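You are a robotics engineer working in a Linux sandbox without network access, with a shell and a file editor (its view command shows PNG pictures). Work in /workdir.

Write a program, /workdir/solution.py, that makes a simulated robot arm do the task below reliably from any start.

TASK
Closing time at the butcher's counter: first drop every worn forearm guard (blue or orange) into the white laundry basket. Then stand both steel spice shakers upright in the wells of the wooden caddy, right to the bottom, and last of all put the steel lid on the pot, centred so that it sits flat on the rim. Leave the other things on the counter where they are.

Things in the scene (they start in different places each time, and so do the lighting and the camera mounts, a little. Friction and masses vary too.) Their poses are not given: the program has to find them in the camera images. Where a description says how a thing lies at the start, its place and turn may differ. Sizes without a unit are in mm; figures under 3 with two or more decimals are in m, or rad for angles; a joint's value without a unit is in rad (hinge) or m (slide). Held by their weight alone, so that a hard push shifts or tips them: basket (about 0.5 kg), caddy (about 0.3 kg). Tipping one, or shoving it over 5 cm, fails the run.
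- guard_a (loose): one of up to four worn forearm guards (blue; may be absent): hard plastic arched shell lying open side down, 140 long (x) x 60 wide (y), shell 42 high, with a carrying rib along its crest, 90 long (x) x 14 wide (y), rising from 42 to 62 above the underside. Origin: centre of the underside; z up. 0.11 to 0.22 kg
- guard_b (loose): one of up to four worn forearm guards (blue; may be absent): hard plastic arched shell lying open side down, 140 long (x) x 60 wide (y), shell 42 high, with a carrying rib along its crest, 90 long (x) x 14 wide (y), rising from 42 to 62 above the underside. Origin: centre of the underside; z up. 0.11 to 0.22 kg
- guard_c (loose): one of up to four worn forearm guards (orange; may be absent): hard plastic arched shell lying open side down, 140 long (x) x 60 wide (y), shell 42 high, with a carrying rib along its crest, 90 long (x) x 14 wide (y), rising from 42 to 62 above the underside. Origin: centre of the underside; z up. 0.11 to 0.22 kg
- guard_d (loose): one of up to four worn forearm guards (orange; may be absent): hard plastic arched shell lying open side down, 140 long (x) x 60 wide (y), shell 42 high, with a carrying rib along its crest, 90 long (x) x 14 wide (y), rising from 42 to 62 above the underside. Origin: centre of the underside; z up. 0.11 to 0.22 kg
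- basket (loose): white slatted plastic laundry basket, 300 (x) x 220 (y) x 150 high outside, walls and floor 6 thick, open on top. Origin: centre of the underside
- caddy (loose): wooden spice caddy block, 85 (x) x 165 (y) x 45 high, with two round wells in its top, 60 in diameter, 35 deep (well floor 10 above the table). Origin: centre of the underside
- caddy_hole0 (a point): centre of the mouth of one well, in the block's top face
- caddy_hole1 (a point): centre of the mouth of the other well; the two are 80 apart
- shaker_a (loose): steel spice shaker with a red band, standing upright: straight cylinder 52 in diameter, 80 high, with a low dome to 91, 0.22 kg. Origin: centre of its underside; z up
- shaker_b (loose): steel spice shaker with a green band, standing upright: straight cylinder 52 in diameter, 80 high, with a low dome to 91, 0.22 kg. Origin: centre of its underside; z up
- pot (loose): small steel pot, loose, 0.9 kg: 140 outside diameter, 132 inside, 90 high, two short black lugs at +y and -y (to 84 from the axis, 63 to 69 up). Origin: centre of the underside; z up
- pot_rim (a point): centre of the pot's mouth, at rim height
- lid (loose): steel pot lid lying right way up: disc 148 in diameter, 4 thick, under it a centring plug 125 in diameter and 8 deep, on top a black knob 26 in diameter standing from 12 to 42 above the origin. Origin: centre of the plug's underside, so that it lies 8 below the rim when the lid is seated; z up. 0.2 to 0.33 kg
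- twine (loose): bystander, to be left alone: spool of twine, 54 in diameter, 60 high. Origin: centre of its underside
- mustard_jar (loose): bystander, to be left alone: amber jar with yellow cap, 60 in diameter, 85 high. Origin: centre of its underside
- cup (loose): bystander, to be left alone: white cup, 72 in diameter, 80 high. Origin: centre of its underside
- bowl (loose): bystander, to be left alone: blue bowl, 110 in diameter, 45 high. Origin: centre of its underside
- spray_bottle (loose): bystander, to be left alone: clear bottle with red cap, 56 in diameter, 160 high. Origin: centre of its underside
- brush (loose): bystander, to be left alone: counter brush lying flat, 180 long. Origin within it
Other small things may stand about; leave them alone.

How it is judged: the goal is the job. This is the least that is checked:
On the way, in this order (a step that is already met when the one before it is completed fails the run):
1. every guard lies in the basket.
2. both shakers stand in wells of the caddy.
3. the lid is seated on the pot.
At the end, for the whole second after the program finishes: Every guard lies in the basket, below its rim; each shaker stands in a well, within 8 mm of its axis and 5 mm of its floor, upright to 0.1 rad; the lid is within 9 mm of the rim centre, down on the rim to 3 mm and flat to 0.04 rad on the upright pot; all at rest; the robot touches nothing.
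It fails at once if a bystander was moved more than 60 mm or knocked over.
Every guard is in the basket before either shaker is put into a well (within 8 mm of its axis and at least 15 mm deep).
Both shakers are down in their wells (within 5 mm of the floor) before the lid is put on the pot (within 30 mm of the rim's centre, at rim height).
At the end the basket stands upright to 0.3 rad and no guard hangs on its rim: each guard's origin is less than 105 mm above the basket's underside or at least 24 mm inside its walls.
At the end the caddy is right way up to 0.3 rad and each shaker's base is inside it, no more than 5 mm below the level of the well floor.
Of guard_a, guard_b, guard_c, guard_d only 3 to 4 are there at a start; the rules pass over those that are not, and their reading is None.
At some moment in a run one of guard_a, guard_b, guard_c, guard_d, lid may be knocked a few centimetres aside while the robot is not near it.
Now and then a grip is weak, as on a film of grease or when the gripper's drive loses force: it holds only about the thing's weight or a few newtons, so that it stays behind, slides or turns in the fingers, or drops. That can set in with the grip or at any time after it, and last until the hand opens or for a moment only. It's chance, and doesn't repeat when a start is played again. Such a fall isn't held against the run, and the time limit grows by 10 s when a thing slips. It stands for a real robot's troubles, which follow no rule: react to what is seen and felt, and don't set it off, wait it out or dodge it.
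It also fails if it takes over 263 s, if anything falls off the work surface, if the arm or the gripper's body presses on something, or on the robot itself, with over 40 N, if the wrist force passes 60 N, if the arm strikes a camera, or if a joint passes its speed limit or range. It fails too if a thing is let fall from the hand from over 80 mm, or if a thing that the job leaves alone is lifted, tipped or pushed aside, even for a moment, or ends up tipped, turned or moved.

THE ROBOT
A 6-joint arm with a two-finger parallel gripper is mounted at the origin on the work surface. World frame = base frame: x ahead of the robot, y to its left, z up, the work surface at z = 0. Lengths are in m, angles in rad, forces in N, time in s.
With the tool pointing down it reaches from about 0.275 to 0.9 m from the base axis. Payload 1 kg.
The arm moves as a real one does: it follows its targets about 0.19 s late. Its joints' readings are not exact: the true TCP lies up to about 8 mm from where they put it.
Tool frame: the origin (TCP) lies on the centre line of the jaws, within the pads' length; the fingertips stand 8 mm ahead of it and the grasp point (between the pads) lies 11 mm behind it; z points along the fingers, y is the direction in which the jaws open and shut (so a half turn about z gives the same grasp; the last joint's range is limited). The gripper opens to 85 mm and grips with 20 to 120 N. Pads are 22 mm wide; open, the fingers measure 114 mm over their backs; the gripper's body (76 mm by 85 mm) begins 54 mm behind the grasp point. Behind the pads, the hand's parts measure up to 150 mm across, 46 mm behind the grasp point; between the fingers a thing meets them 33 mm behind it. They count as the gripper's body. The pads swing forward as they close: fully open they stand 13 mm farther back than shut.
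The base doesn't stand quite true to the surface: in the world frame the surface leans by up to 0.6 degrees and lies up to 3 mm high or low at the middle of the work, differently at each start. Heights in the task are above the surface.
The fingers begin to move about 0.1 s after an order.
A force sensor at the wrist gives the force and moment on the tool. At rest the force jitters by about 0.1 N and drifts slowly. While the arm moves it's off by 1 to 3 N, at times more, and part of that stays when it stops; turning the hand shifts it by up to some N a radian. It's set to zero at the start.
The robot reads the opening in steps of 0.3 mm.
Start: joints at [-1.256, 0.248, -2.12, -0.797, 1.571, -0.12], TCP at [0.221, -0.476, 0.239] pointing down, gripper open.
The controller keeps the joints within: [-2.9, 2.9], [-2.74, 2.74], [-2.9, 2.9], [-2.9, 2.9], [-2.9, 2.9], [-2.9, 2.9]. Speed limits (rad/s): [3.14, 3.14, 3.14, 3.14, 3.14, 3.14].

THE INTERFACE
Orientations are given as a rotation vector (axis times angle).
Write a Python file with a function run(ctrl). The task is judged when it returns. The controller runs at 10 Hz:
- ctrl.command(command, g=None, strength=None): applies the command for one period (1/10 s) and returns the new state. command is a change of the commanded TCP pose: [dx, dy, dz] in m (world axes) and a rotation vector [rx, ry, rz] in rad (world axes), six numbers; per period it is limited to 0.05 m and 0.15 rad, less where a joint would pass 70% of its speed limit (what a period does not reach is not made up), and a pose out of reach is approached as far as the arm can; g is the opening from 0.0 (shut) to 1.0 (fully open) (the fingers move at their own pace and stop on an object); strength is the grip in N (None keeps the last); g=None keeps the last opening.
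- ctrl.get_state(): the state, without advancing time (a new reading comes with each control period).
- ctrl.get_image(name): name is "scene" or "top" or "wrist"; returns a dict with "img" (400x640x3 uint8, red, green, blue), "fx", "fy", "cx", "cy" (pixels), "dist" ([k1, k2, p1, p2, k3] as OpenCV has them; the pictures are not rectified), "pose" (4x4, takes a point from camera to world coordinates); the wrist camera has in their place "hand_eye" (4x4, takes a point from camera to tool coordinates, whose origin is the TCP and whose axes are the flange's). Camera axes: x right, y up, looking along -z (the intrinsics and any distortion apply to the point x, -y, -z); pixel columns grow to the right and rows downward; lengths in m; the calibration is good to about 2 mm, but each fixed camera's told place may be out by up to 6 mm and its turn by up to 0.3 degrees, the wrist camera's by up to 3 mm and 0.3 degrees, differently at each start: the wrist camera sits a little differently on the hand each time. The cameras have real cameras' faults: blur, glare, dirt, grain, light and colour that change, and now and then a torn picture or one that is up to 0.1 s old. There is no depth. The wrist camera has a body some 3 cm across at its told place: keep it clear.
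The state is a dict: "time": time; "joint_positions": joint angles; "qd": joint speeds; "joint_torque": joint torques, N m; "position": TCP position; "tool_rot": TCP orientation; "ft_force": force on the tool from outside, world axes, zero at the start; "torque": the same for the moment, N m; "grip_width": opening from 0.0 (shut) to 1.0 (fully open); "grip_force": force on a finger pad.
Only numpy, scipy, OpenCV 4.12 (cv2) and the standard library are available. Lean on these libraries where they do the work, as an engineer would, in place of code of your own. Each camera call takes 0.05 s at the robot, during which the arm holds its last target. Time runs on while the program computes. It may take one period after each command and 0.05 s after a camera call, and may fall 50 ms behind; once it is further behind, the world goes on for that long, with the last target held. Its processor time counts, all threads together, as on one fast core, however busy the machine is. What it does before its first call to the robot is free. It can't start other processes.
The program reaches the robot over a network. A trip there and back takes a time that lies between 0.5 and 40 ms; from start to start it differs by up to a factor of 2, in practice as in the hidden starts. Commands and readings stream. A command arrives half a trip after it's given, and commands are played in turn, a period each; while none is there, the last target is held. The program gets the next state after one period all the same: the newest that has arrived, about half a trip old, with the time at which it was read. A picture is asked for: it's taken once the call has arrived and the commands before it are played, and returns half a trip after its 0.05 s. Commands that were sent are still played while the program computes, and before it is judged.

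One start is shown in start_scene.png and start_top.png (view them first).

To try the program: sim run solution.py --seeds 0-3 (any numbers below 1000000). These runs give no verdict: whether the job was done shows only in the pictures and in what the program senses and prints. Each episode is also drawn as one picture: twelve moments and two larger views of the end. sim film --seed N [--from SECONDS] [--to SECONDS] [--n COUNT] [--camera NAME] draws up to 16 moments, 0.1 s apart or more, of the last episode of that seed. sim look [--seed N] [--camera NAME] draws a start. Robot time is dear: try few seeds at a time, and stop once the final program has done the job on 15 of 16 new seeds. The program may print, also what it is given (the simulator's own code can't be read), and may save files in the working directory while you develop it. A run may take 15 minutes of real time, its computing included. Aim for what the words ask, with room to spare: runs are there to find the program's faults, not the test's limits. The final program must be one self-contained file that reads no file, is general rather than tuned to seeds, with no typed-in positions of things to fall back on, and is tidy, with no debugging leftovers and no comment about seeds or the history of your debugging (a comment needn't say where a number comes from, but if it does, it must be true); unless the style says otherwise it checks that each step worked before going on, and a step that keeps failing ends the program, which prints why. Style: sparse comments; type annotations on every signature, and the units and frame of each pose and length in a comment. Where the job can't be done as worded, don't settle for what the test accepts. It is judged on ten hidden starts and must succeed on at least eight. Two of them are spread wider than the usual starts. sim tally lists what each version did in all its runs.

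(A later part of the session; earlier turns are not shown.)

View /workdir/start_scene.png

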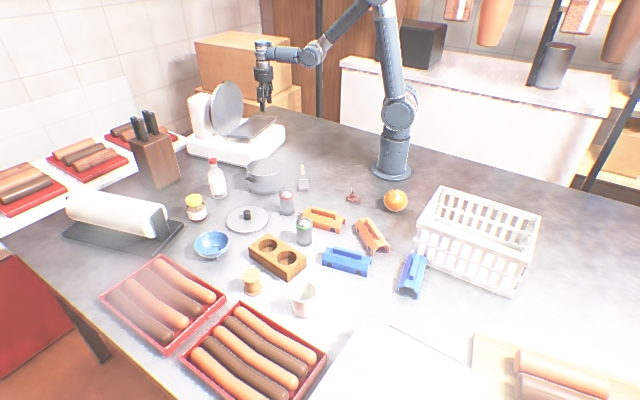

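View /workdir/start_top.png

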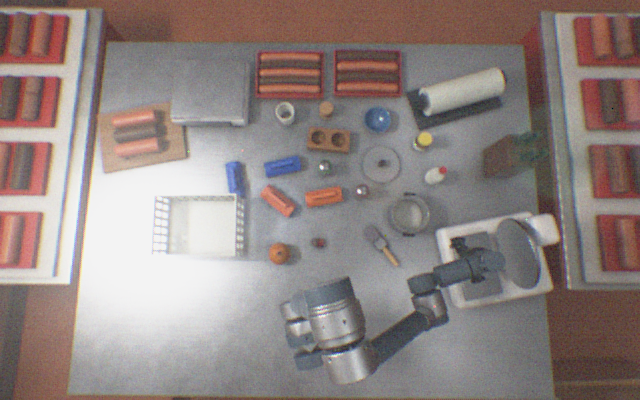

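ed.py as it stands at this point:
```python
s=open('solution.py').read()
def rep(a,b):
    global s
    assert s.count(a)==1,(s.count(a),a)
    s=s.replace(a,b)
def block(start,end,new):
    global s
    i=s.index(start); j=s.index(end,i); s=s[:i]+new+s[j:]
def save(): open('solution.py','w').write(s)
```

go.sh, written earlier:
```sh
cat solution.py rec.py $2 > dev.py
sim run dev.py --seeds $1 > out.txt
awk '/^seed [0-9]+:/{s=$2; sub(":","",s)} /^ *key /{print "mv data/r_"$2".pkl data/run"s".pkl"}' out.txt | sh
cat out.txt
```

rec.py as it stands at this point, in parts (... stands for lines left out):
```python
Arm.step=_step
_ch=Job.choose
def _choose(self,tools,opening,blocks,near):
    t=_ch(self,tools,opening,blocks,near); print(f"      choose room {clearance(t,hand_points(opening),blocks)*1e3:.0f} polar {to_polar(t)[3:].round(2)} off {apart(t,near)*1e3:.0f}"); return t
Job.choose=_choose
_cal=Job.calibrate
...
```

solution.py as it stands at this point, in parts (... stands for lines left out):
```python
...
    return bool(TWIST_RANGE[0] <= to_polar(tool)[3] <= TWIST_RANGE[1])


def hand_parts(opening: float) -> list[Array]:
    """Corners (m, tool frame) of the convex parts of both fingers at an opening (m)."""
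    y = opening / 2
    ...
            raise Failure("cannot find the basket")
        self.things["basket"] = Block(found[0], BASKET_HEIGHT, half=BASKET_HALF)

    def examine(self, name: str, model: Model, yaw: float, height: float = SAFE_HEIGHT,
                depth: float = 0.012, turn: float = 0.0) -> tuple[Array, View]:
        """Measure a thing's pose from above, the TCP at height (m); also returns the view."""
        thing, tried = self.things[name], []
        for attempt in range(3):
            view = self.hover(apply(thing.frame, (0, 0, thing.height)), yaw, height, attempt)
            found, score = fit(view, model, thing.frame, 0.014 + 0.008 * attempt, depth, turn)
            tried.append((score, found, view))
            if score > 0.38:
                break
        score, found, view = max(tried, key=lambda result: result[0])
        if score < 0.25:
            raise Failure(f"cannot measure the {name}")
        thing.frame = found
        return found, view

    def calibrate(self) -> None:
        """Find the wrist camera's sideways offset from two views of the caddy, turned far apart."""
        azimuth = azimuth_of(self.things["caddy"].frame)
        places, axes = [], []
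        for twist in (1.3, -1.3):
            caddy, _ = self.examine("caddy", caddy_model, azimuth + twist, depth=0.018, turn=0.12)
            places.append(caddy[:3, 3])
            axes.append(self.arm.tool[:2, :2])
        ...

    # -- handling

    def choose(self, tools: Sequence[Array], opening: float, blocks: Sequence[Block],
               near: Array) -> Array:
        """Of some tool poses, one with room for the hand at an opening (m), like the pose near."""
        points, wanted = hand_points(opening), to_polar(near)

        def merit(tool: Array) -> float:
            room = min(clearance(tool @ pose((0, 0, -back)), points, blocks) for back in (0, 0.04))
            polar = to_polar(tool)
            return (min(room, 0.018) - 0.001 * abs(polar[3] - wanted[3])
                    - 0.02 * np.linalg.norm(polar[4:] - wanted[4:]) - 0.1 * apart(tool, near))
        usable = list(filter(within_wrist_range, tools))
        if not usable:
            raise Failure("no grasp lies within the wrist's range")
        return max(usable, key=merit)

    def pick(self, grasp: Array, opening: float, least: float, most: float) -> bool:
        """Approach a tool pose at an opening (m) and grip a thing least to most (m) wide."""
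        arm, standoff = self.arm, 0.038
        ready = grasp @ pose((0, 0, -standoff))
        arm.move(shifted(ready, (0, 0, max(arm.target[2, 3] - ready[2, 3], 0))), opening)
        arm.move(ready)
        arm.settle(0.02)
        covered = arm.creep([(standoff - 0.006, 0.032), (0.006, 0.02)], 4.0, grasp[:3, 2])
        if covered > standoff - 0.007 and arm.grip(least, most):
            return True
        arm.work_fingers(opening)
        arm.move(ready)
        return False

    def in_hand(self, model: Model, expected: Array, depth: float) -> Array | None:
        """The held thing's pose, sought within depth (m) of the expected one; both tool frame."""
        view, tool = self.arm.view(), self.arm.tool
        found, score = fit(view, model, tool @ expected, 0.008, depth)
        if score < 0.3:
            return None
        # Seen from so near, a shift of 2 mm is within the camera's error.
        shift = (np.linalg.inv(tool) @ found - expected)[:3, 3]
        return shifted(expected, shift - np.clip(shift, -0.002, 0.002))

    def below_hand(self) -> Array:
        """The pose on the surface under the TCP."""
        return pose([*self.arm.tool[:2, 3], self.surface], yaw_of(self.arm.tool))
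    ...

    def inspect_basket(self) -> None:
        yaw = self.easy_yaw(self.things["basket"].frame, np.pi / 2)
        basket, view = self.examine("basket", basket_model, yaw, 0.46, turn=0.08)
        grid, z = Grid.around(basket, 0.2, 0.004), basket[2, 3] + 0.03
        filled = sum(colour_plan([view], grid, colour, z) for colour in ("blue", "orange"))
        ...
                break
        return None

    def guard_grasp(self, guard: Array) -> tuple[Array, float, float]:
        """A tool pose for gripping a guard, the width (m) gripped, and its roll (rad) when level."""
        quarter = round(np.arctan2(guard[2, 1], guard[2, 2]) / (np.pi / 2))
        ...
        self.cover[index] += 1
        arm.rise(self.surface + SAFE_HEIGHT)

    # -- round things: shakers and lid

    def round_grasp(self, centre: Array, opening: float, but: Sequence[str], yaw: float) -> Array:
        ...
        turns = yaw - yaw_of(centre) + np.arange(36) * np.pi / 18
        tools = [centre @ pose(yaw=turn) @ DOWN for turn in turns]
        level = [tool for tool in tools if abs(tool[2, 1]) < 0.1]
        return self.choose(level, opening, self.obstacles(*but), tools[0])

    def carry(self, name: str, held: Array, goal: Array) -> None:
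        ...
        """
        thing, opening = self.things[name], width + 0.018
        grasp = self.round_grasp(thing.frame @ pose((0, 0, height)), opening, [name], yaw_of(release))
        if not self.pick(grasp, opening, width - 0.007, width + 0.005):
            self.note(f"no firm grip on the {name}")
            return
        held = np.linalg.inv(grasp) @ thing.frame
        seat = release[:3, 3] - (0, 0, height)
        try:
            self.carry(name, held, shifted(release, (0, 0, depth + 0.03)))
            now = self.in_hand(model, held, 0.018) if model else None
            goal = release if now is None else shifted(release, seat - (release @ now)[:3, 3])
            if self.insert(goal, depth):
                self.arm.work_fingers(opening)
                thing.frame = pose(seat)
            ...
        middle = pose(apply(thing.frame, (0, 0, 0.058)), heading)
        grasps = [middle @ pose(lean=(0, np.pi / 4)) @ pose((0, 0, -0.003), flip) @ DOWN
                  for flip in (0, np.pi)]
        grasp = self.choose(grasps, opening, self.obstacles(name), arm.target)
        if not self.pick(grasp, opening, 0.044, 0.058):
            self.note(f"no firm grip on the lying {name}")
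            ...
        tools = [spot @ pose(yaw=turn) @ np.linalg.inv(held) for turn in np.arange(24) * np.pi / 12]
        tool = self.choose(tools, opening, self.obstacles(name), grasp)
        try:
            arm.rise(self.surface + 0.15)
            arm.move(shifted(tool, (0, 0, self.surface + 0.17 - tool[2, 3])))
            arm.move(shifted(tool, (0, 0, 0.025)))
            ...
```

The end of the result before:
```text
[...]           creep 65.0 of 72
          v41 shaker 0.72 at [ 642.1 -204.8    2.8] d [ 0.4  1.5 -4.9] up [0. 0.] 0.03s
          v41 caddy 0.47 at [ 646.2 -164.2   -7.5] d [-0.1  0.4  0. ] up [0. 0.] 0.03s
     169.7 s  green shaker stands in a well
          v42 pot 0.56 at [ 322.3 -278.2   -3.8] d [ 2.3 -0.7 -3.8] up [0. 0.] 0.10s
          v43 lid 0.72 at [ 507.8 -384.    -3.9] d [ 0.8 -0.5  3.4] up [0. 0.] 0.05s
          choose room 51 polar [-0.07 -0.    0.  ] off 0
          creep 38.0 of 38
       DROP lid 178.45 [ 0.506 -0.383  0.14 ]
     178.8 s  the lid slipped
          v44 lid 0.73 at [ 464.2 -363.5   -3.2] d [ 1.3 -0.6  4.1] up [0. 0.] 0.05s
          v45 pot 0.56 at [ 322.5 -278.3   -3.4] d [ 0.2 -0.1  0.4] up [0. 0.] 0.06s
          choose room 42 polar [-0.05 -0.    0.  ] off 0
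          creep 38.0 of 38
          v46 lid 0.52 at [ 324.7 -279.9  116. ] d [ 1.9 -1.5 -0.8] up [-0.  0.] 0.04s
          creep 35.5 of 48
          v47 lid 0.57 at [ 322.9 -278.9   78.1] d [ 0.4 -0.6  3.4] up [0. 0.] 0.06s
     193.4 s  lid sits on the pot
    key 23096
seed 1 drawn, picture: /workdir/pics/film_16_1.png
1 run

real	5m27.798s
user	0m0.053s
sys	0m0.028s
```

```bash
cd /workdir; python3 - <<'E'
from ed import *
block('    def examine(','    def calibrate','''    def examine(self, name: str, model: Model, yaw: float, height: float = SAFE_HEIGHT,
                good: float = 0.38, span: float = 0.014, turn: float = 0.0) -> tuple[Array, View]:
        """Measure a thing's pose from above, the TCP at height (m); also returns the view.

        Looks again, and searches wider than span (m), while the match is below good.
        """
        thing, tried = self.things[name], []
        for attempt in range(3):
            view = self.hover(apply(thing.frame, (0, 0, thing.height)), yaw, height, attempt)
            found, score = fit(view, model, thing.frame, span + 0.008 * attempt, 0.012, turn)
            tried.append((score, found, view))
            if score > good:
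                break
        score, found, view = max(tried, key=lambda result: result[0])
        if score < 0.25:
            raise Failure(f"cannot measure the {name}")
        thing.frame = found
        return found, view

''')
rep("azimuth + twist, depth=0.018, turn=0.12)","azimuth + twist, good=0.45, turn=0.12)")
rep("yaw, 0.46, turn=0.08)","yaw, 0.46, 0.5, 0.02, 0.08)")
block('    def choose(','    def in_hand','''    def choose(self, tools: Sequence[Array], opening: float, blocks: Sequence[Block],
               near: Array) -> int:
        """Index of the tool pose that has room for the hand at an opening (m) and is most like near."""
        points, wanted, enough = hand_points(opening), to_polar(near), 0.018
        costs = {}
        for index, tool in enumerate(tools):
            change = to_polar(tool) - wanted
            if within_wrist_range(tool):
                costs[index] = (0.001 * abs(change[3]) + 0.02 * np.linalg.norm(change[4:])
                                + 0.1 * apart(tool, near))
        if not costs:
            raise Failure("no grasp lies within the wrist's range")
        blocks = [block for block in blocks if apart(block.frame, tools[0]) < 0.4]
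        best, best_merit = 0, -np.inf
        for index in sorted(costs, key=costs.get):
            if enough - costs[index] <= best_merit:
                break
            merit = min(clearance(tools[index], points, blocks), enough) - costs[index]
            if merit > best_merit:
                best, best_merit = index, merit
        return best

    def pick(self, grasp: Array, opening: float, least: float, most: float,
             blocks: Sequence[Block]) -> bool:
        """Approach a tool pose at an opening (m) and grip a thing least to most (m) wide."""
        arm = self.arm
        standoff = 0.038 if clearance(grasp, hand_points(opening), blocks) > 0.005 else 0.11
        ready = grasp @ pose((0, 0, -standoff))
        arm.move(shifted(ready, (0, 0, max(arm.target[2, 3] - ready[2, 3], 0))), opening)
        arm.move(ready)
        arm.settle(0.02)
        covered = arm.creep([(standoff - 0.006, 0.032), (0.006, 0.02)], 4.0, grasp[:3, 2])
        gripped = covered > standoff - 0.007 and arm.grip(least, most)
        if not gripped:
            arm.work_fingers(opening)
        if not gripped or is_slanted(grasp):
            arm.move(grasp @ pose((0, 0, -0.04)))
        return gripped

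''')
rep('''def hand_parts(''','''def is_slanted(tool: Array) -> bool:
    return bool(tool[2, 2] > -0.995)


def hand_parts(''')
block('    def guard_grasp(','    # -- round things','''    def guard_grasp(self, guard: Array) -> tuple[Array, Array, float, float]:
        """A tool pose for gripping a guard, the guard's pose in the tool frame once it is gripped,
        the width (m) between the pads, and the roll (rad) in which the guard is to be laid down."""
        quarter = round(np.arctan2(guard[2, 1], guard[2, 2]) / (np.pi / 2))
        roll = quarter * np.pi / 2
        if quarter == 0:
            point, width = (0, 0, 0.055), 2 * RIB_HALF[1]
        elif abs(quarter) == 1:  # on its side: between the crest and the upper wall's free edge
            point, width = (0, quarter * 0.0165, CREST / 2), CREST
        else:
            point, width = (0, 0, 0.018), 2 * GUARD_HALF[1]
        # Leaning sideways gets the hand clear of a wall; the guard turns square as the pads shut.
        centre = guard @ pose(point, lean=(-roll, 0))
        squares = [centre @ pose((along, 0, 0), flip) for along in (0, -0.012, 0.012, -0.025, 0.025)
                   for flip in (0, np.pi)]
        options = list(product(squares, np.linspace(-0.5, 0.5, 9), np.linspace(-0.5, 0.5, 5)))
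        tools = [square @ pose(lean=(side, 0)) @ pose(lean=(0, pitch)) @ DOWN
                 for square, side, pitch in options]
        near = pose(centre[:3, 3], yaw_of(self.arm.target), to_polar(centre @ DOWN)[4:]) @ DOWN
        best = self.choose(tools, width + 0.02, self.obstacles(), near)
        square, _, pitch = options[best]
        return tools[best], np.linalg.inv(square @ pose(lean=(0, pitch)) @ DOWN) @ guard, width, roll

    def stow_guard(self, colour: str, guess: Array) -> bool:
        """Put the guard near a guessed pose into the basket; False if none is found there."""
        basket = self.things["basket"]
        for attempt in range(TRIES):
            guard = self.locate_guard(colour, guess)
            if guard is None:
                return attempt > 0
            grasp, held, width, roll = self.guard_grasp(guard)
            least = 0.002 if roll else width - 0.006
            may_nudge = is_slanted(grasp) and basket.distance(guard[None, :3, 3]) < 0.1
            try:
                if self.pick(grasp, width + 0.02, least, width + 0.008, self.obstacles()):
                    self.drop_in_basket(held, roll, may_nudge)
                    self.note(f"{colour} guard dropped into the basket")
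                    if may_nudge:
                        self.inspect_basket()
                    return True
                self.note(f"no firm grip on the {colour} guard")
            except Slipped:
                self.note(f"the {colour} guard slipped")
                guess = self.below_hand()
                if may_nudge or basket.distance(guess[None, :3, 3]) < 0.07:
                    self.inspect_basket()
        return True

    def drop_in_basket(self, held: Array, roll: float, avoid_walls: bool) -> None:
        """Lower the held guard (pose in the tool frame) into the freest slot, rolled by roll (rad)."""
        arm, basket = self.arm, self.things["basket"].frame
        by_wall = np.abs(SLOTS) > 0.05
        index = int(np.argmin(np.maximum(self.cover, 0.1) + 0.5 * by_wall * avoid_walls))
        # Beside a wall the hand leans inward, to keep the knuckles clear of the rim.
        lean = -0.25 * np.sign(SLOTS[index]) * by_wall[index]
        place = (SLOTS[index], 0, BASKET_WALL + 0.012 + GUARD_HALF[1] * abs(lean))
        tools = [guard_resting(basket @ pose(place, yaw, (0, lean)), roll) @ np.linalg.inv(held)
                 for yaw in (np.pi / 2, -np.pi / 2)]
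        twist = to_polar(arm.target)[3]
        release = min(filter(within_wrist_range, tools), key=lambda t: abs(to_polar(t)[3] - twist))
        above = shifted(release, (0, 0, BASKET_HEIGHT + 0.025))
        arm.rise(max(above[2, 3], arm.target[2, 3] + 0.06))
        arm.move(above)
        arm.settle(0.1)
        now = self.in_hand(guard_model, held, 0.006)
        as_planned = now is not None and np.abs(now - held).max() < 0.005 and not roll
        if not as_planned or avoid_walls and by_wall[index]:
            margin = BASKET_HEIGHT
        else:
            margin = 0.07 if self.cover[index] > 0.1 or avoid_walls else 0.0
        arm.move(shifted(release, (0, 0, margin)))
        arm.settle(0.03)
        if margin:
            arm.creep([(margin, 0.035)], 4.0)
        arm.work_fingers(min(arm.opening + 0.02, FULL_OPENING))
        self.cover[index] += 1
        arm.rise(max(self.surface + SAFE_HEIGHT, arm.target[2, 3] + 0.04))

''')
rep("return self.choose(level, opening, self.obstacles(*but), tools[0])","return level[self.choose(level, opening, self.obstacles(*but), tools[0])]")
rep('''        if not self.pick(grasp, opening, width - 0.007, width + 0.005):
            self.note(f"no firm grip on the {name}")
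            return
        held = np.linalg.inv(grasp) @ thing.frame
        seat = release[:3, 3] - (0, 0, height)
        try:
''','''        held = np.linalg.inv(grasp) @ thing.frame
        seat = release[:3, 3] - (0, 0, height)
        try:
            if not self.pick(grasp, opening, width - 0.007, width + 0.005, self.obstacles(name)):
                self.note(f"no firm grip on the {name}")
                return
''')
block('        grasp = self.choose(grasps, opening, self.obstacles(name), arm.target)','            arm.rise(self.surface + 0.15)','''        blocks = self.obstacles(name)
        grasp = grasps[self.choose(grasps, opening, blocks, arm.target)]
        held, spot = np.linalg.inv(grasp) @ thing.frame, self.free_spot(name, thing.frame)
        tools = [spot @ pose(yaw=turn) @ np.linalg.inv(held) for turn in np.arange(24) * np.pi / 12]
        tool = tools[self.choose(tools, opening, blocks, grasp)]
        try:
            if not self.pick(grasp, opening, 0.044, 0.058, blocks):
                self.note(f"no firm grip on the lying {name}")
                return
''')
save()
E
python3 - <<'E'
s=open('rec.py').read()
s=s.replace("t=_ch(self,tools,opening,blocks,near);","i=_ch(self,tools,opening,blocks,near); t=tools[i];").replace('''{apart(t,near)*1e3:.0f}"); return t''','''{apart(t,near)*1e3:.0f}"); return i''')
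open('rec.py','w').write(s)
E
cat > hook2.py <<'E'
# drop a shaker in mid-carry, and the lid as it comes over the pot
_done={}; _J=[None]
_ji=Job.__init__
def _jinit(self,c): _ji(self,c); _J[0]=self
Job.__init__=_jinit
_st2=Arm.step
def _step2(self,target=None,opening=None):
    w=self.held_width
    if w and target is not None:
        kind='guard' if w<.018 else 'lid' if w<.03 else 'shaker' if w>.046 else 'x'
        if getattr(self,'p0',None) is None: self.p0=target[:2,3].copy()
        go=(kind=='shaker' and np.linalg.norm(target[:2,3]-self.p0)>.04) or (kind=='lid' and apart(self.tool,_J[0].things['pot'].frame)<.09) or (kind=='guard' and _J[0].things['basket'].distance(self.tool[None,:3,3]*(1,1,0))<.05 and np.linalg.norm(target[:2,3]-self.p0)>.02)
        if go and not _done.get(kind):
            _done[kind]=1; print('   DROP',kind,self.state['time'],self.state['position'])
            self.held_width=None; _st2(self,target,w+.03); _st2(self); _st2(self); self.p0=None; raise Slipped
    if not w: self.p0=None
    _st2(self,target,opening)
Arm.step=_step2
E
time bash go.sh 3-5 hook2.py
```

```text
seed 3: ran (219.72 s, 11.61 s of it while the program computed)
  peaks (forces smoothed over 0.04 s; joint_speed as a share of its limit): {'wrist_N': 8.93, 'joint_speed': 0.46}
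  printed:
       by [((525, -445), 160), ((768, 182), 80), ((648, -482), 85), ((522, -435), 85), ((778, -22), 60), ((655, -498), 60), ((772, -210), 45)]
          v7 caddy 0.63 at [661.5  -7.   -4.5] d [ 4.  -2.  -4.5] up [0. 0.] 0.22s
          v8 caddy 0.67 at [657.7  -6.3  -5.6] d [-3.8  0.7 -1.1] up [0. 0.] 0.18s
      21.0 s  cal [ 0.359 -1.98   0.   ] surf -5.1
          v9 basket 0.62 at [367.  367.1  -7.1] d [-5.   3.1 -7.1] up [0. 0.] 0.30s
      23.9 s  cover [0. 0. 0. 0.]
          v10 guard 0.66 at [624.  317.6  -5.4] d [ 2.   0.6 -0.4] up [0. 0.] 0.22s
          choose room 93 polar [-0.09 -0.   -0.  ] off 0
          creep 38.0 of 38
       DROP guard 31.9583 [0.526 0.39  0.247]
      32.3 s  the orange guard slipped
          v11 basket 0.62 at [360.3 369.9  -7.5] d [-6.7  2.9 -0.4] up [0. 0.] 0.22s
      34.1 s  cover [0.64 0.   0.34 0.  ]
          v14 guard 0.57 at [531.9 133.2  -5.9] d [-1.1 -3.8 -0.8] up [0. 0.] 0.18s
          choose room 53 polar [-1.95  0.    0.  ] off 0
          creep 38.0 of 38
          v15 guard 0.43 at [346.7 271.4 194.6] d [-0.6  0.6  1.5] up [0.03 0.24] 0.05s
      49.9 s  blue guard dropped into the basket
          v16 guard 0.67 at [ 416.7 -102.8   -7.3] d [-0.3 -1.8 -2.3] up [0. 0.] 0.18s
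          choose room 54 polar [-1.05 -0.    0.  ] off 0
          creep 38.0 of 38
          v17 guard 0.45 at [356.8 336.2 188.1] d [ 0.8 -0.1  2.6] up [ 0. -0.] 0.05s
      61.8 s  orange guard dropped into the basket
          v18 basket 0.65 at [360.6 369.9  -7.1] d [ 0.3 -0.   0.4] up [0. 0.] 0.21s
      63.8 s  cover [0.64 0.91 0.35 1.  ]
      72.5 s  no guard is left outside the basket
          choose room 18 polar [-1.62  0.    0.  ] off 0
          v24 caddy 0.67 at [660.   -6.1  -6. ] d [ 2.3  0.2 -0.4] up [0. 0.] 0.23s
          v25 shaker 0.71 at [ 657.6 -167.    -4.3] d [  0.6   4.  -14.3] up [0. 0.] 0.04s
          choose room 21 polar [-1.44  0.    0.  ] off 0
          creep 38.0 of 38
      81.7 s  the red shaker slipped
          v26 shaker 0.71 at [ 657.3 -166.7   -3.9] d [  1.1   2.8 -13.9] up [0. 0.] 0.03s
          v27 caddy 0.67 at [660.   -6.1  -6. ] d [0. 0. 0.] up [0. 0.] 0.22s
          choose room 22 polar [-1.44  0.    0.  ] off 0
          creep 38.0 of 38
       DROP shaker 90.0583 [ 0.659 -0.158  0.124]
      90.4 s  the red shaker slipped
          v28 shaker 0.05 at [784.  -56.4  36.9] d [-4.7 -3.2 27. ] up [0. 0.] 0.04s
          v35 shaker 0.13 at [ 893.7 -286.2  -14.1] d [  8.7   8.3 -24. ] up [0. 0.] 0.05s
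          v35 shaker 0.14 at [ 892.8 -209.1   -6.6] d [  5.8  13.4 -16.5] up [0. 0.] 0.05s
          v36 shaker 0.17 at [ 894.4 -302.6   -7.7] d [  5.4  -8.1 -17.6] up [0. 0.] 0.07s
          v36 shaker 0.14 at [ 894.6 -236.     3.2] d [ 3.6 -3.5 -6.8] up [0. 0.] 0.06s
          v37 shaker 0.18 at [888.3 202.4 -24.9] d [  4.3  15.4 -34.9] up [0. 0.] 0.05s
          v37 shaker 0.16 at [972.4 178.4  35. ] d [-13.6  -8.6  25.1] up [0. 0.] 0.04s
          v37 lying_shaker 0.01 at [846.8  15.4  11.9] d [ 2.8 -9.7 -9. ] up [0.22 0.97] 0.12s
          v37 lying_shaker 0.33 at [854.2 168.6  29.2] d [-9.7 -8.2  8.3] up [ 0.01 -1.  ] 0.09s
          v38 shaker 0.19 at [888.4 193.4  -6.6] d [  2.4   8.4 -16.5] up [0. 0.] 0.03s
          v38 shaker 0.11 at [886.  106.4   8. ] d [ 2.   3.4 -1.9] up [0. 0.] 0.03s
          v38 lying_shaker 0.39 at [842.1 150.1  24.3] d [-3.9 -6.8  3.4] up [ 0.01 -1.  ] 0.11s
          v38 lying_shaker 0.01 at [881.5  -2.7  11.2] d [15.5 -7.8 -9.8] up [-0.32  0.95] 0.10s
          v39 shaker 0.10 at [882.6  47.7  34.7] d [-1.5  5.6 24.7] up [0. 0.] 0.04s
          v39 shaker 0.19 at [887.8 198.5 -30.9] d [  3.7  28.5 -40.9] up [0. 0.] 0.05s
          v39 lying_shaker 0.01 at [813.1 -47.5  24.6] d [-15.7  -4.9   3.7] up [0.54 0.84] 0.13s
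          v39 lying_shaker 0.22 at [889.1  89.1  32.1] d [ 1.7 -9.7 11.2] up [-0.2  -0.98] 0.08s
          v40 shaker 0.19 at [882.1  -5.4  -7.7] d [  6.5  10.6 -17.6] up [0. 0.] 0.04s
          v40 shaker 0.12 at [886.6  61.2 -31.3] d [ 10.9  23.2 -41.2] up [0. 0.] 0.04s
          v40 lying_shaker 0.14 at [777.8 -17.4  15.7] d [-5.4  2.6 -5.2] up [0.99 0.12] 0.13s
          v40 lying_shaker 0.22 at [940.5 -13.   12.7] d [ 4.3  7.  -8.2] up [-1. -0.] 0.15s
          v40 lying_shaker 0.09 at [833.9 -20.4   5.1] d [ 14.5   9.9 -15.8] up [0.38 0.92] 0.16s
          v40 lying_shaker 0.15 at [892.5 110.2  19.1] d [-3.4  7.9 -1.9] up [-0.42 -0.91] 0.13s
          v41 shaker 0.18 at [889.6  -4.5 -35. ] d [ -0.1  11.5 -45. ] up [0. 0.] 0.04s
          v41 shaker 0.14 at [890.  175.5 -16.3] d [ -1.7  31.5 -26.3] up [0. 0.] 0.04s
          v41 lying_shaker 0.14 at [841.9 110.9  13.1] d [ 2.  13.  -7.9] up [ 0.1  -0.99] 0.13s
          v41 lying_shaker 0.11 at [890.3 -40.4  14.6] d [10.8  9.5 -6.4] up [-0.24  0.97] 0.11s
          v42 shaker 0.09 at [ 512.3 -199.9  -32.4] d [  7.6  16.6 -42.4] up [0. 0.] 0.05s
          v42 lying_shaker 0.18 at [ 458.4 -195.6   20.2] d [-0.4  3.  -0.7] up [ 0.99 -0.16] 0.14s
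          v42 lying_shaker 0.56 at [ 609.6 -218.8   20.5] d [-0.9 -0.3 -0.4] up [-0.99  0.15] 0.10s
          v43 lying_shaker 0.19 at [ 458.6 -196.4   19.8] d [ 0.8  2.5 -1.1] up [ 0.99 -0.14] 0.13s
          v43 lying_shaker 0.46 at [ 610.2 -218.8   22.4] d [0.8 0.  1.5] up [-0.99  0.15] 0.12s
          choose room -18 polar [ 0.22 -0.11 -0.78] off 21
          choose room 23 polar [ 1.06 -0.56  0.56] off 80
          creep 110.0 of 110
          creep 20.2 of 35
          v44 shaker 0.71 at [ 629.4 -180.6   -4.3] d [  1.1   4.1 -14.3] up [0. 0.] 0.03s
          v45 caddy 0.67 at [658.7  -2.5  -5.6] d [-1.3  3.6  0.4] up [0. 0.] 0.30s
          choose room 27 polar [-1.41  0.    0.  ] off 0
          creep 38.0 of 38
          creep 62.4 of 72
          v46 shaker 0.71 at [659.6 -42.6   6.2] d [ 0.2  1.9 -3.8] up [0. 0.] 0.04s
          v46 caddy 0.61 at [658.8  -2.7  -5.6] d [ 0.1 -0.1  0. ] up [0. 0.] 0.02s
     154.1 s  red shaker stands in a well
          choose room 28 polar [-1.61 -0.    0.  ] off 0
          v47 caddy 0.66 at [658.5  -2.1  -7.1] d [-0.1  0.4 -1.5] up [0. 0.] 0.24s
          v48 shaker 0.71 at [559.8 -76.6  -6.6] d [ -0.7   2.9 -16.5] up [0. 0.] 0.03s
          choose room 20 polar [-2.12  0.    0.  ] off 0
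          creep 38.0 of 38
          creep 63.2 of 72
          v49 shaker 0.71 at [657.3  38.4   5.4] d [-0.5  0.5 -4.5] up [0. 0.] 0.05s
          v49 caddy 0.49 at [657.9   7.8  -7.1] d [-0.6  9.9  0. ] up [0. 0.] 0.05s
          v50 caddy 0.51 at [658.5  -2.2  -7.1] d [ 0.  -0.1  0. ] up [0. 0.] 0.30s
          choose room 24 polar [-1.61 -0.    0.  ] off 0
          creep 38.0 of 38
          creep 61.9 of 72
          v51 shaker 0.71 at [657.3  37.7   5.4] d [-0.5  1.9 -4.5] up [0. 0.] 0.04s
          v51 caddy 0.47 at [657.4   6.7  -7.1] d [-1.1  8.9  0. ] up [0. 0.] 0.05s
          v52 caddy 0.49 at [657.9  -2.   -7.1] d [-0.6  0.2  0. ] up [0. 0.] 0.22s
          choose room 24 polar [-1.61 -0.    0.  ] off 0
          creep 38.0 of 38
          creep 61.7 of 72
          v53 shaker 0.71 at [656.6  37.9   5.4] d [-0.3  1.9 -4.5] up [0. 0.] 0.04s
          v53 caddy 0.50 at [657.7  -3.   -7.1] d [-0.2 -1.   0. ] up [0. 0.] 0.04s
     192.7 s  green shaker stands in a well
          v54 pot 0.54 at [ 595.1 -313.5   -6.8] d [ 5.1 -1.  -6.8] up [0. 0.] 0.08s
          v55 lid 0.67 at [ 356.8 -227.7   -5.1] d [-1.2  0.3  0. ] up [0. 0.] 0.07s
          v56 lid 0.71 at [ 355.9 -227.8   -6.2] d [-2.8 -0.  -1.1] up [0. 0.] 0.05s
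          choose room 70 polar [ 0.08 -0.    0.  ] off 0
          creep 38.0 of 38
       DROP lid 203.7833 [ 0.524 -0.293  0.136]
     204.1 s  the lid slipped
          v57 lid 0.38 at [ 578.2 -307.9   90.1] d [ 2.6  0.6 13.1] up [0. 0.] 0.05s
          v57 lid 0.57 at [ 577.5 -308.6   82.1] d [ 3.9 -0.1 46.2] up [ 0.19 -0.07] 1.20s
          v57 lid 0.16 at [ 623.6 -279.9   29.6] d [-34.   -5.4  -6.3] up [0.62 0.42] 1.21s
          choose room 16 polar [0.17 0.07 0.19] off 0
          creep 38.0 of 38
          v58 lid 0.56 at [ 596.1 -314.2  114.1] d [ 0.8 -0.6  0.4] up [-0.  0.] 0.06s
          creep 37.5 of 48
          v59 lid 0.61 at [ 596.  -313.8   74.3] d [-3.1 -0.3 -2.6] up [0. 0.] 0.04s
     218.3 s  lid sits on the pot
    key 23176
seed 4: ran (230.15 s, 7.3 s of it while the program computed)
  peaks (forces smoothed over 0.04 s; joint_speed as a share of its limit): {'wrist_N': 12.1, 'joint_speed': 0.42}
  printed:
       by [((503, -438), 160), ((780, 165), 80), ((682, -455), 80), ((675, -455), 85), ((498, -430), 85), ((680, -465), 60), ((808, -110), 60), ((788, -235), 45)]
          v7 caddy 0.65 at [ 565.6 -141.2   -4.9] d [ 3.1  0.  -4.9] up [0. 0.] 0.27s
          v8 caddy 0.67 at [ 562.  -140.3   -6.4] d [-3.6  0.9 -1.5] up [0. 0.] 0.17s
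      19.8 s  cal [ 0.005 -1.942  0.   ] surf -5.6
          v9 basket 0.60 at [361.5 361.2  -5.3] d [-2.5  1.2 -5.3] up [0. 0.] 0.30s
      22.9 s  cover [0. 0. 0. 0.]
          v10 guard 0.64 at [598.2 385.5  -7.5] d [ 1.2 -2.5 -1.9] up [0. 0.] 0.19s
          choose room 62 polar [-1.29 -0.    0.  ] off 0
          creep 38.0 of 38
       DROP guard 30.275 [0.526 0.414 0.248]
      30.6 s  the orange guard slipped
          v11 basket 0.62 at [353.  363.1  -5.3] d [-8.5  1.9  0. ] up [0. 0.] 0.31s
      32.4 s  cover [0.98 0.   0.   0.  ]
          v14 guard 0.64 at [538.8 165.8  -5.2] d [3.8 2.8 0.4] up [0. 0.] 0.19s
          choose room 43 polar [ 0.49 -0.   -0.  ] off 0
          creep 38.0 of 38
          v15 guard 0.46 at [337.8 263.1 191.8] d [ 1.  -1.6 -3.7] up [0.04 0.24] 0.07s
      47.7 s  orange guard dropped into the basket
          v16 guard 0.61 at [696.5  53.5  -7.5] d [ 2.5 -2.5 -1.9] up [0. 0.] 0.18s
          choose room 42 polar [-1.08 -0.    0.  ] off 0
          creep 38.0 of 38
          v17 guard 0.44 at [359.2 395.6 188.6] d [ 0.2 -0.3  0.8] up [-0.  0.] 0.04s
      59.4 s  blue guard dropped into the basket
          v18 basket 0.63 at [353.2 363.1  -5.3] d [0.2 0.  0. ] up [0. 0.] 0.33s
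      61.4 s  cover [0.97 0.99 0.81 0.05]
      70.2 s  no guard is left outside the basket
          choose room 38 polar [-1.29 -0.    0.  ] off 0
          v24 caddy 0.68 at [ 563.9 -139.7   -7.5] d [ 1.8  0.6 -1.1] up [0. 0.] 0.22s
          v25 shaker 0.71 at [489.4  28.8  -3.8] d [ -0.6   2.8 -13.1] up [0. 0.] 0.02s
          choose room 74 polar [-1.52 -0.    0.  ] off 0
          creep 38.0 of 38
       DROP shaker 79.1333 [0.495 0.02  0.122]
      79.4 s  the red shaker slipped
          v26 shaker 0.13 at [460.1 -45.7 -19.1] d [-10.1   4.4 -28.5] up [0. 0.] 0.02s
          v26 lying_shaker 0.15 at [359.1 -56.7  25.2] d [2.9 3.5 4.9] up [0.99 0.12] 0.08s
          v26 lying_shaker 0.56 at [509.6 -39.   20.4] d [1.7 1.1 0. ] up [-0.99 -0.13] 0.08s
          choose room 21 polar [ 0.23  0.1  -0.78] off 65
          choose room 31 polar [ 2.1  -0.68 -0.39] off 72
          creep 44.8 of 38
          creep 35.0 of 35
          v34 shaker 0.19 at [889.6 201.4 -26.6] d [ -0.4  13.9 -36. ] up [0. 0.] 0.04s
          v34 shaker 0.16 at [981.7 182.3  22.2] d [-4.3 -3.2 12.8] up [0. 0.] 0.04s
          v35 shaker 0.20 at [889.8 195.1 -10.5] d [ -0.2   9.6 -19.9] up [0. 0.] 0.04s
          v35 shaker 0.16 at [944.3 175.2  39.4] d [ -7.7 -10.3  30. ] up [0. 0.] 0.04s
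          v36 shaker 0.20 at [ 896.  -289.   -18.3] d [  9.   -8.5 -27.7] up [0. 0.] 0.04s
          v36 shaker 0.19 at [ 924.4 -163.4   25.9] d [-2.6 -8.9 16.5] up [0. 0.] 0.04s
          v37 shaker 0.15 at [ 898.7 -276.7  -11.3] d [  3.7  -2.2 -20.6] up [0. 0.] 0.04s
          v37 shaker 0.19 at [ 939.6 -130.7  -17.2] d [  6.6  17.8 -26.6] up [0. 0.] 0.04s
          v38 shaker 0.17 at [885.6  -5.5 -19.1] d [  6.4  12.  -28.5] up [0. 0.] 0.04s
          v38 shaker 0.14 at [723.1 -49.4   8.6] d [-2.   0.1 -0.8] up [0. 0.] 0.04s
          v38 lying_shaker 0.61 at [605.4 -36.4  23.8] d [ 4.1 -2.9  3.4] up [ 0.99 -0.12] 0.13s
          v38 lying_shaker 0.22 at [751.8 -53.   12.5] d [-1.2  0.5 -7.9] up [-0.99  0.12] 0.12s
          v38 lying_shaker 0.16 at [785.7 -12.6  24.5] d [ 2.4 -3.1  4.1] up [ 1.   -0.01] 0.12s
          v38 lying_shaker 0.25 at [940.4 -15.1  12.9] d [ 5.4 14.4 -7.5] up [-1.    0.01] 0.11s
          v39 shaker 0.10 at [656.1 -41.  -16.8] d [  2.7  11.3 -26.2] up [0. 0.] 0.04s
          v39 lying_shaker 0.52 at [603.3 -36.4  19.2] d [-0.2  2.  -1.1] up [ 0.99 -0.13] 0.13s
          v39 lying_shaker 0.16 at [755.5 -50.4  21.9] d [0.3 8.  1.5] up [-0.99  0.1 ] 0.12s
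          choose room 19 polar [-0.06  0.1   0.78] off 36
          choose room 20 polar [2.35 0.56 0.56] off 75
          creep 38.0 of 38
          creep 20.3 of 35
          v40 shaker 0.71 at [609.7  -1.6  -5.6] d [  0.4   2.9 -15. ] up [0. 0.] 0.04s
          v41 caddy 0.29 at [ 575.  -153.9   -6. ] d [ 11.2 -14.2   1.5] up [0. 0.] 0.30s
          v42 caddy 0.65 at [ 577.3 -165.7   -6. ] d [ 13.4 -26.    1.5] up [0. 0.] 0.32s
          choose room 57 polar [-1.46 -0.    0.  ] off 0
          creep 38.0 of 38
          creep 63.2 of 72
          v43 shaker 0.70 at [ 570.7 -126.6    5.6] d [-0.1  1.6 -3.8] up [0. 0.] 0.05s
          v43 caddy 0.54 at [ 577.4 -167.3   -6. ] d [ 0.1 -1.6  0. ] up [0. 0.] 0.04s
     162.0 s  red shaker stands in a well
          choose room 28 polar [-1.07 -0.    0.  ] off 0
          v44 caddy 0.50 at [ 577.5 -165.9   -6.8] d [ 0.2 -0.2 -0.8] up [0. 0.] 0.18s
          v45 shaker 0.71 at [ 445.6 -164.7   -4.9] d [ -1.4   2.3 -14.2] up [0. 0.] 0.04s
          choose room 36 polar [-1.05 -0.    0.  ] off 0
          creep 38.0 of 38
     169.2 s  the green shaker slipped
          v46 shaker 0.71 at [ 446.3 -164.8   -5.2] d [ -1.6   4.3 -14.6] up [0. 0.] 0.04s
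          v47 caddy 0.50 at [ 577.6 -165.6   -6.5] d [0.1 0.3 0.4] up [0. 0.] 0.31s
          choose room 35 polar [-1.05 -0.    0.  ] off 0
          creep 38.0 of 38
          creep 65.0 of 72
          v48 shaker 0.71 at [ 584.4 -206.4    5.3] d [ 0.2  0.7 -4.1] up [0. 0.] 0.05s
          v48 caddy 0.44 at [ 578.  -166.3   -6.5] d [ 0.4 -0.6  0. ] up [0. 0.] 0.06s
     184.6 s  green shaker stands in a well
          v49 pot 0.54 at [ 619.3 -332.2   -6. ] d [ 4.3 -2.2 -6. ] up [0. 0.] 0.06s
          v50 lid 0.71 at [ 396.5 -313.7   -2.2] d [ 1.  -0.7  3.4] up [0. 0.] 0.06s
          choose room 54 polar [ 0.18 -0.    0.  ] off 0
          creep 38.0 of 38
       DROP lid 193.8917 [ 0.554 -0.334  0.213]
     194.2 s  the lid slipped
          v51 lid 0.17 at [ 502.5 -484.4    9.4] d [16.2  4.1 15. ] up [0. 0.] 0.04s
          v51 lid 0.54 at [ 617.6 -332.1   82. ] d [ 1.3 -1.6  5.6] up [0. 0.] 0.03s
          choose room 18 polar [ 0. -0.  0.] off 0
          creep 38.0 of 38
          v52 lid 0.46 at [ 620.5 -332.8  111.6] d [ 1.5 -0.7 -1.9] up [ 0. -0.] 0.04s
          creep 33.2 of 48
          creep 5.5 of 23
          creep 2.1 of 23
          creep 5.7 of 25
          creep 4.4 of 25
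     208.8 s  the lid does not go in: setting it down
          creep 28.4 of 43
          v53 lid 0.71 at [ 460.1 -253.1   -2.6] d [ 0.6 -1.   3. ] up [0. 0.] 0.06s
          v54 pot 0.54 at [ 623.4 -332.    -6. ] d [4.1 0.2 0. ] up [0. 0.] 0.09s
          choose room 43 polar [ 0.01 -0.    0.  ] off 0
          creep 38.0 of 38
          v55 lid 0.50 at [ 624.7 -332.2  113.8] d [ 1.8 -0.2  0. ] up [ 0. -0.] 0.05s
          creep 36.9 of 48
          v56 lid 0.61 at [ 625.6 -332.8   77.5] d [-1.8 -0.9  1.1] up [0. 0.] 0.06s
     228.7 s  lid sits on the pot
    key 24441
seed 5: ran (201.91 s, 8.53 s of it while the program computed)
  peaks (forces smoothed over 0.04 s; joint_speed as a share of its limit): {'wrist_N': 43.59, 'joint_speed': 0.56}
  printed:
       by [((525, -412), 160), ((790, 95), 80), ((660, -432), 85), ((788, 100), 85), ((778, -117), 60), ((668, -442), 60), ((785, -252), 45)]
          v7 caddy 0.65 at [658.5 -78.   -7.1] d [ 4.7  3.3 -7.1] up [0. 0.] 0.22s
          v8 caddy 0.63 at [652.  -81.3  -7.2] d [-6.5 -3.4 -0. ] up [0. 0.] 0.18s
      19.3 s  cal [-2.147 -3.133  0.   ] surf -7.2
          v9 basket 0.66 at [307.2 385.   -4.9] d [-0.8 -3.  -4.9] up [0. 0.] 0.20s
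      22.5 s  cover [0. 0. 0. 0.]
          v10 guard 0.62 at [603.2 334.9  -5.3] d [1.2 3.9 1.9] up [0. 0.] 0.12s
          choose room 121 polar [ 0.5 -0.  -0. ] off 0
          creep 38.0 of 38
       DROP guard 31.4833 [0.466 0.424 0.249]
      31.8 s  the blue guard slipped
          v11 basket 0.61 at [307.5 383.9  -5.6] d [ 0.3 -1.  -0.8] up [0. 0.] 0.34s
      33.6 s  cover [0. 0. 0. 0.]
          v14 guard 0.65 at [431.1 114.1  -6.4] d [-2.9  4.1  0.8] up [0. 0.] 0.16s
          choose room 31 polar [ 2.06  0.   -0.  ] off 0
          creep 38.0 of 38
          v15 guard 0.42 at [333.5 480.5 193.6] d [ 1.1  0.2 -1.1] up [-0.06 -0.24] 0.05s
      47.9 s  blue guard dropped into the basket
          v16 guard 0.66 at [605.2 142.3  -5.7] d [2.2 1.3 1.5] up [0. 0.] 0.27s
          choose room 53 polar [-0.07 -0.   -0.  ] off 0
          creep 38.0 of 38
          v17 guard 0.43 at [285.4 287.3 195.2] d [2. 0. 0.] up [0.06 0.24] 0.05s
      61.2 s  orange guard dropped into the basket
          v18 guard 0.66 at [459.2 -78.5  -7.9] d [ 4.2  0.5 -0.8] up [0. 0.] 0.13s
          choose room 30 polar [ 0.4 -0.  -0. ] off 0
          creep 38.0 of 38
          v19 guard 0.37 at [315.4 416.2 187.4] d [-0.6  0.   0. ] up [-0.  0.] 0.05s
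      74.8 s  orange guard dropped into the basket
          v20 basket 0.62 at [309.8 390.6  -5.6] d [2.4 6.6 0. ] up [0. 0.] 0.30s
      76.7 s  cover [0.73 0.96 1.03 0.06]
          v26 guard 0.27 at [654.4 360.7 -19.9] d [-13.6   0.7 -12.7] up [0. 0.] 0.14s
          v26 guard 0.47 at [662.6 342.4  31.8] d [-0.  -4.8  0.4] up [0.32 0.8 ] 0.13s
          v26 guard 0.37 at [673.2 363.1  19. ] d [ -0.1  -9.8 -12.4] up [-0.31 -0.8 ] 0.13s
          v26 guard 0.34 at [660.5 332.9  22.8] d [ 0.6 -7.7 -0. ] up [0.36 0.93] 0.09s
          v26 guard 0.30 at [678.  378.5  31.5] d [ 1.9 -0.9  8.6] up [-0.37 -0.93] 0.08s
          v26 guard 0.22 at [664.4 345.5  59.7] d [ -3.6 -14.5   4.9] up [0. 0.] 0.14s
          v26 guard 0.34 at [671.9 358.5  21.1] d [ 3.9 -1.5 18.3] up [-0.03  0.09] 1.47s
          choose room 209 polar [-0.88 -0.5   0.2 ] off 0
          creep 38.0 of 38
          v27 guard 0.41 at [300.5 337.5 217.7] d [ 3.1 -0.3 -0.8] up [0.25 0.97] 0.04s
          creep 150.0 of 150
     106.4 s  blue guard dropped into the basket
          v28 basket 0.69 at [309.4 391.3  -5.3] d [-0.4  0.7  0.4] up [0. 0.] 0.35s
     108.2 s  cover [0.77 0.97 1.04 0.94]
     117.2 s  no guard is left outside the basket
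          choose room 42 polar [-1.3 -0.   0. ] off 0
          v34 caddy 0.64 at [655.  -78.1  -9. ] d [ 3.1  3.2 -1.9] up [0. 0.] 0.24s
          v35 shaker 0.71 at [ 547.6 -147.8   -8.7] d [  0.1   4.2 -16.5] up [0. 0.] 0.03s
          choose room 28 polar [-1.22 -0.    0.  ] off 0
          creep 38.0 of 38
       DROP shaker 126.0083 [ 0.557 -0.147  0.121]
     126.3 s  the red shaker slipped
          v36 shaker 0.14 at [ 518.  -153.8   17.2] d [ 3.7 -1.6  9.4] up [0. 0.] 0.04s
          v36 lying_shaker 0.22 at [ 394.2 -149.7   19.6] d [ 2.3 -5.5  0.7] up [1.   0.07] 0.14s
          v36 lying_shaker 0.53 at [ 544.2 -140.6   13.2] d [-0.7  3.5 -5.6] up [-1.   -0.03] 0.12s
          v37 shaker 0.15 at [ 495.7 -146.8  -15.8] d [ -4.5  11.8 -23.6] up [0. 0.] 0.04s
          v37 lying_shaker 0.16 at [ 394.9 -149.8   23.7] d [ 1.2 -5.2  4.9] up [1.   0.04] 0.12s
          v37 lying_shaker 0.59 at [ 546.8 -140.9   17.3] d [ 0.1  3.8 -1.5] up [-1.   -0.05] 0.12s
          choose room 45 polar [ 0.34  0.04 -0.78] off 22
          choose room 19 polar [ 2.35 -0.68 -0.39] off 57
          creep 38.0 of 38
          creep 21.6 of 35
          v38 shaker 0.71 at [ 549.9 -141.9   -8.3] d [ -0.9   3.  -16.1] up [0. 0.] 0.03s
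          v39 caddy 0.64 at [659.  -77.7  -9.1] d [ 4.   0.4 -0. ] up [0. 0.] 0.21s
          choose room 31 polar [-1.23 -0.    0.  ] off 0
          creep 38.0 of 38
          creep 64.2 of 72
          v40 shaker 0.71 at [ 664.9 -117.8    1.5] d [-0.1  1.5 -6.4] up [0. 0.] 0.05s
          v40 caddy 0.56 at [659.1 -77.6  -9.1] d [0.1 0.1 0. ] up [0. 0.] 0.04s
     164.7 s  red shaker stands in a well
          choose room 29 polar [-1.36 -0.    0.  ] off 0
          v41 caddy 0.62 at [658.7 -77.3  -9.8] d [-0.3  0.4 -0.8] up [0. 0.] 0.23s
          v42 shaker 0.70 at [548.1  18.9  -8.6] d [  0.1   3.9 -16.5] up [0. 0.] 0.04s
          choose room 21 polar [-1.46 -0.    0.  ] off 0
          creep 38.0 of 38
          creep 64.4 of 72
          v43 shaker 0.69 at [652.6 -38.3   1.5] d [-0.3  1.5 -6.4] up [0. 0.] 0.05s
          v43 caddy 0.51 at [658.1 -78.7  -9.8] d [-0.6 -1.4  0. ] up [0. 0.] 0.05s
     178.8 s  green shaker stands in a well
          v44 pot 0.45 at [ 391.3 -342.6  -13.9] d [ -1.2  -0.1 -13.9] up [0. 0.] 0.08s
          v45 lid 0.68 at [ 645.7 -324.6   -9. ] d [-0.8  1.4 -1.9] up [0. 0.] 0.06s
          v46 lid 0.69 at [ 646.1 -324.8   -9. ] d [ 2.4 -2.2 -1.9] up [0. 0.] 0.06s
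          choose room 22 polar [-0.25 -0.    0.  ] off 0
          creep 38.0 of 38
       DROP lid 189.95 [ 0.461 -0.348  0.207]
     190.2 s  the lid slipped
          v47 lid 0.14 at [ 260.4 -313.3   -7.9] d [ 0.2  3.1 -0.7] up [0. 0.] 0.04s
          v47 lid 0.59 at [ 389.6 -342.3   71.5] d [-0.6 -1.9 -3.4] up [0. 0.] 0.05s
          choose room 15 polar [ 0. -0.  0.] off 0
          creep 38.0 of 38
          v48 lid 0.45 at [ 391.6 -342.4  105.5] d [ 0.6 -0.1  0. ] up [ 0. -0.] 0.05s
          creep 34.4 of 48
          v49 lid 0.53 at [ 392.5 -343.7   70.7] d [-0.8 -1.1 -4.1] up [0. 0.] 0.05s
     200.5 s  lid sits on the pot
    key 22342
seed 3 drawn, picture: /workdir/pics/film_19_3.png
seed 4 drawn, picture: /workdir/pics/film_19_4.png
seed 5 drawn, picture: /workdir/pics/film_19_5.png
3 run

real	6m0.690s
user	0m0.046s
sys	0m0.017s
```

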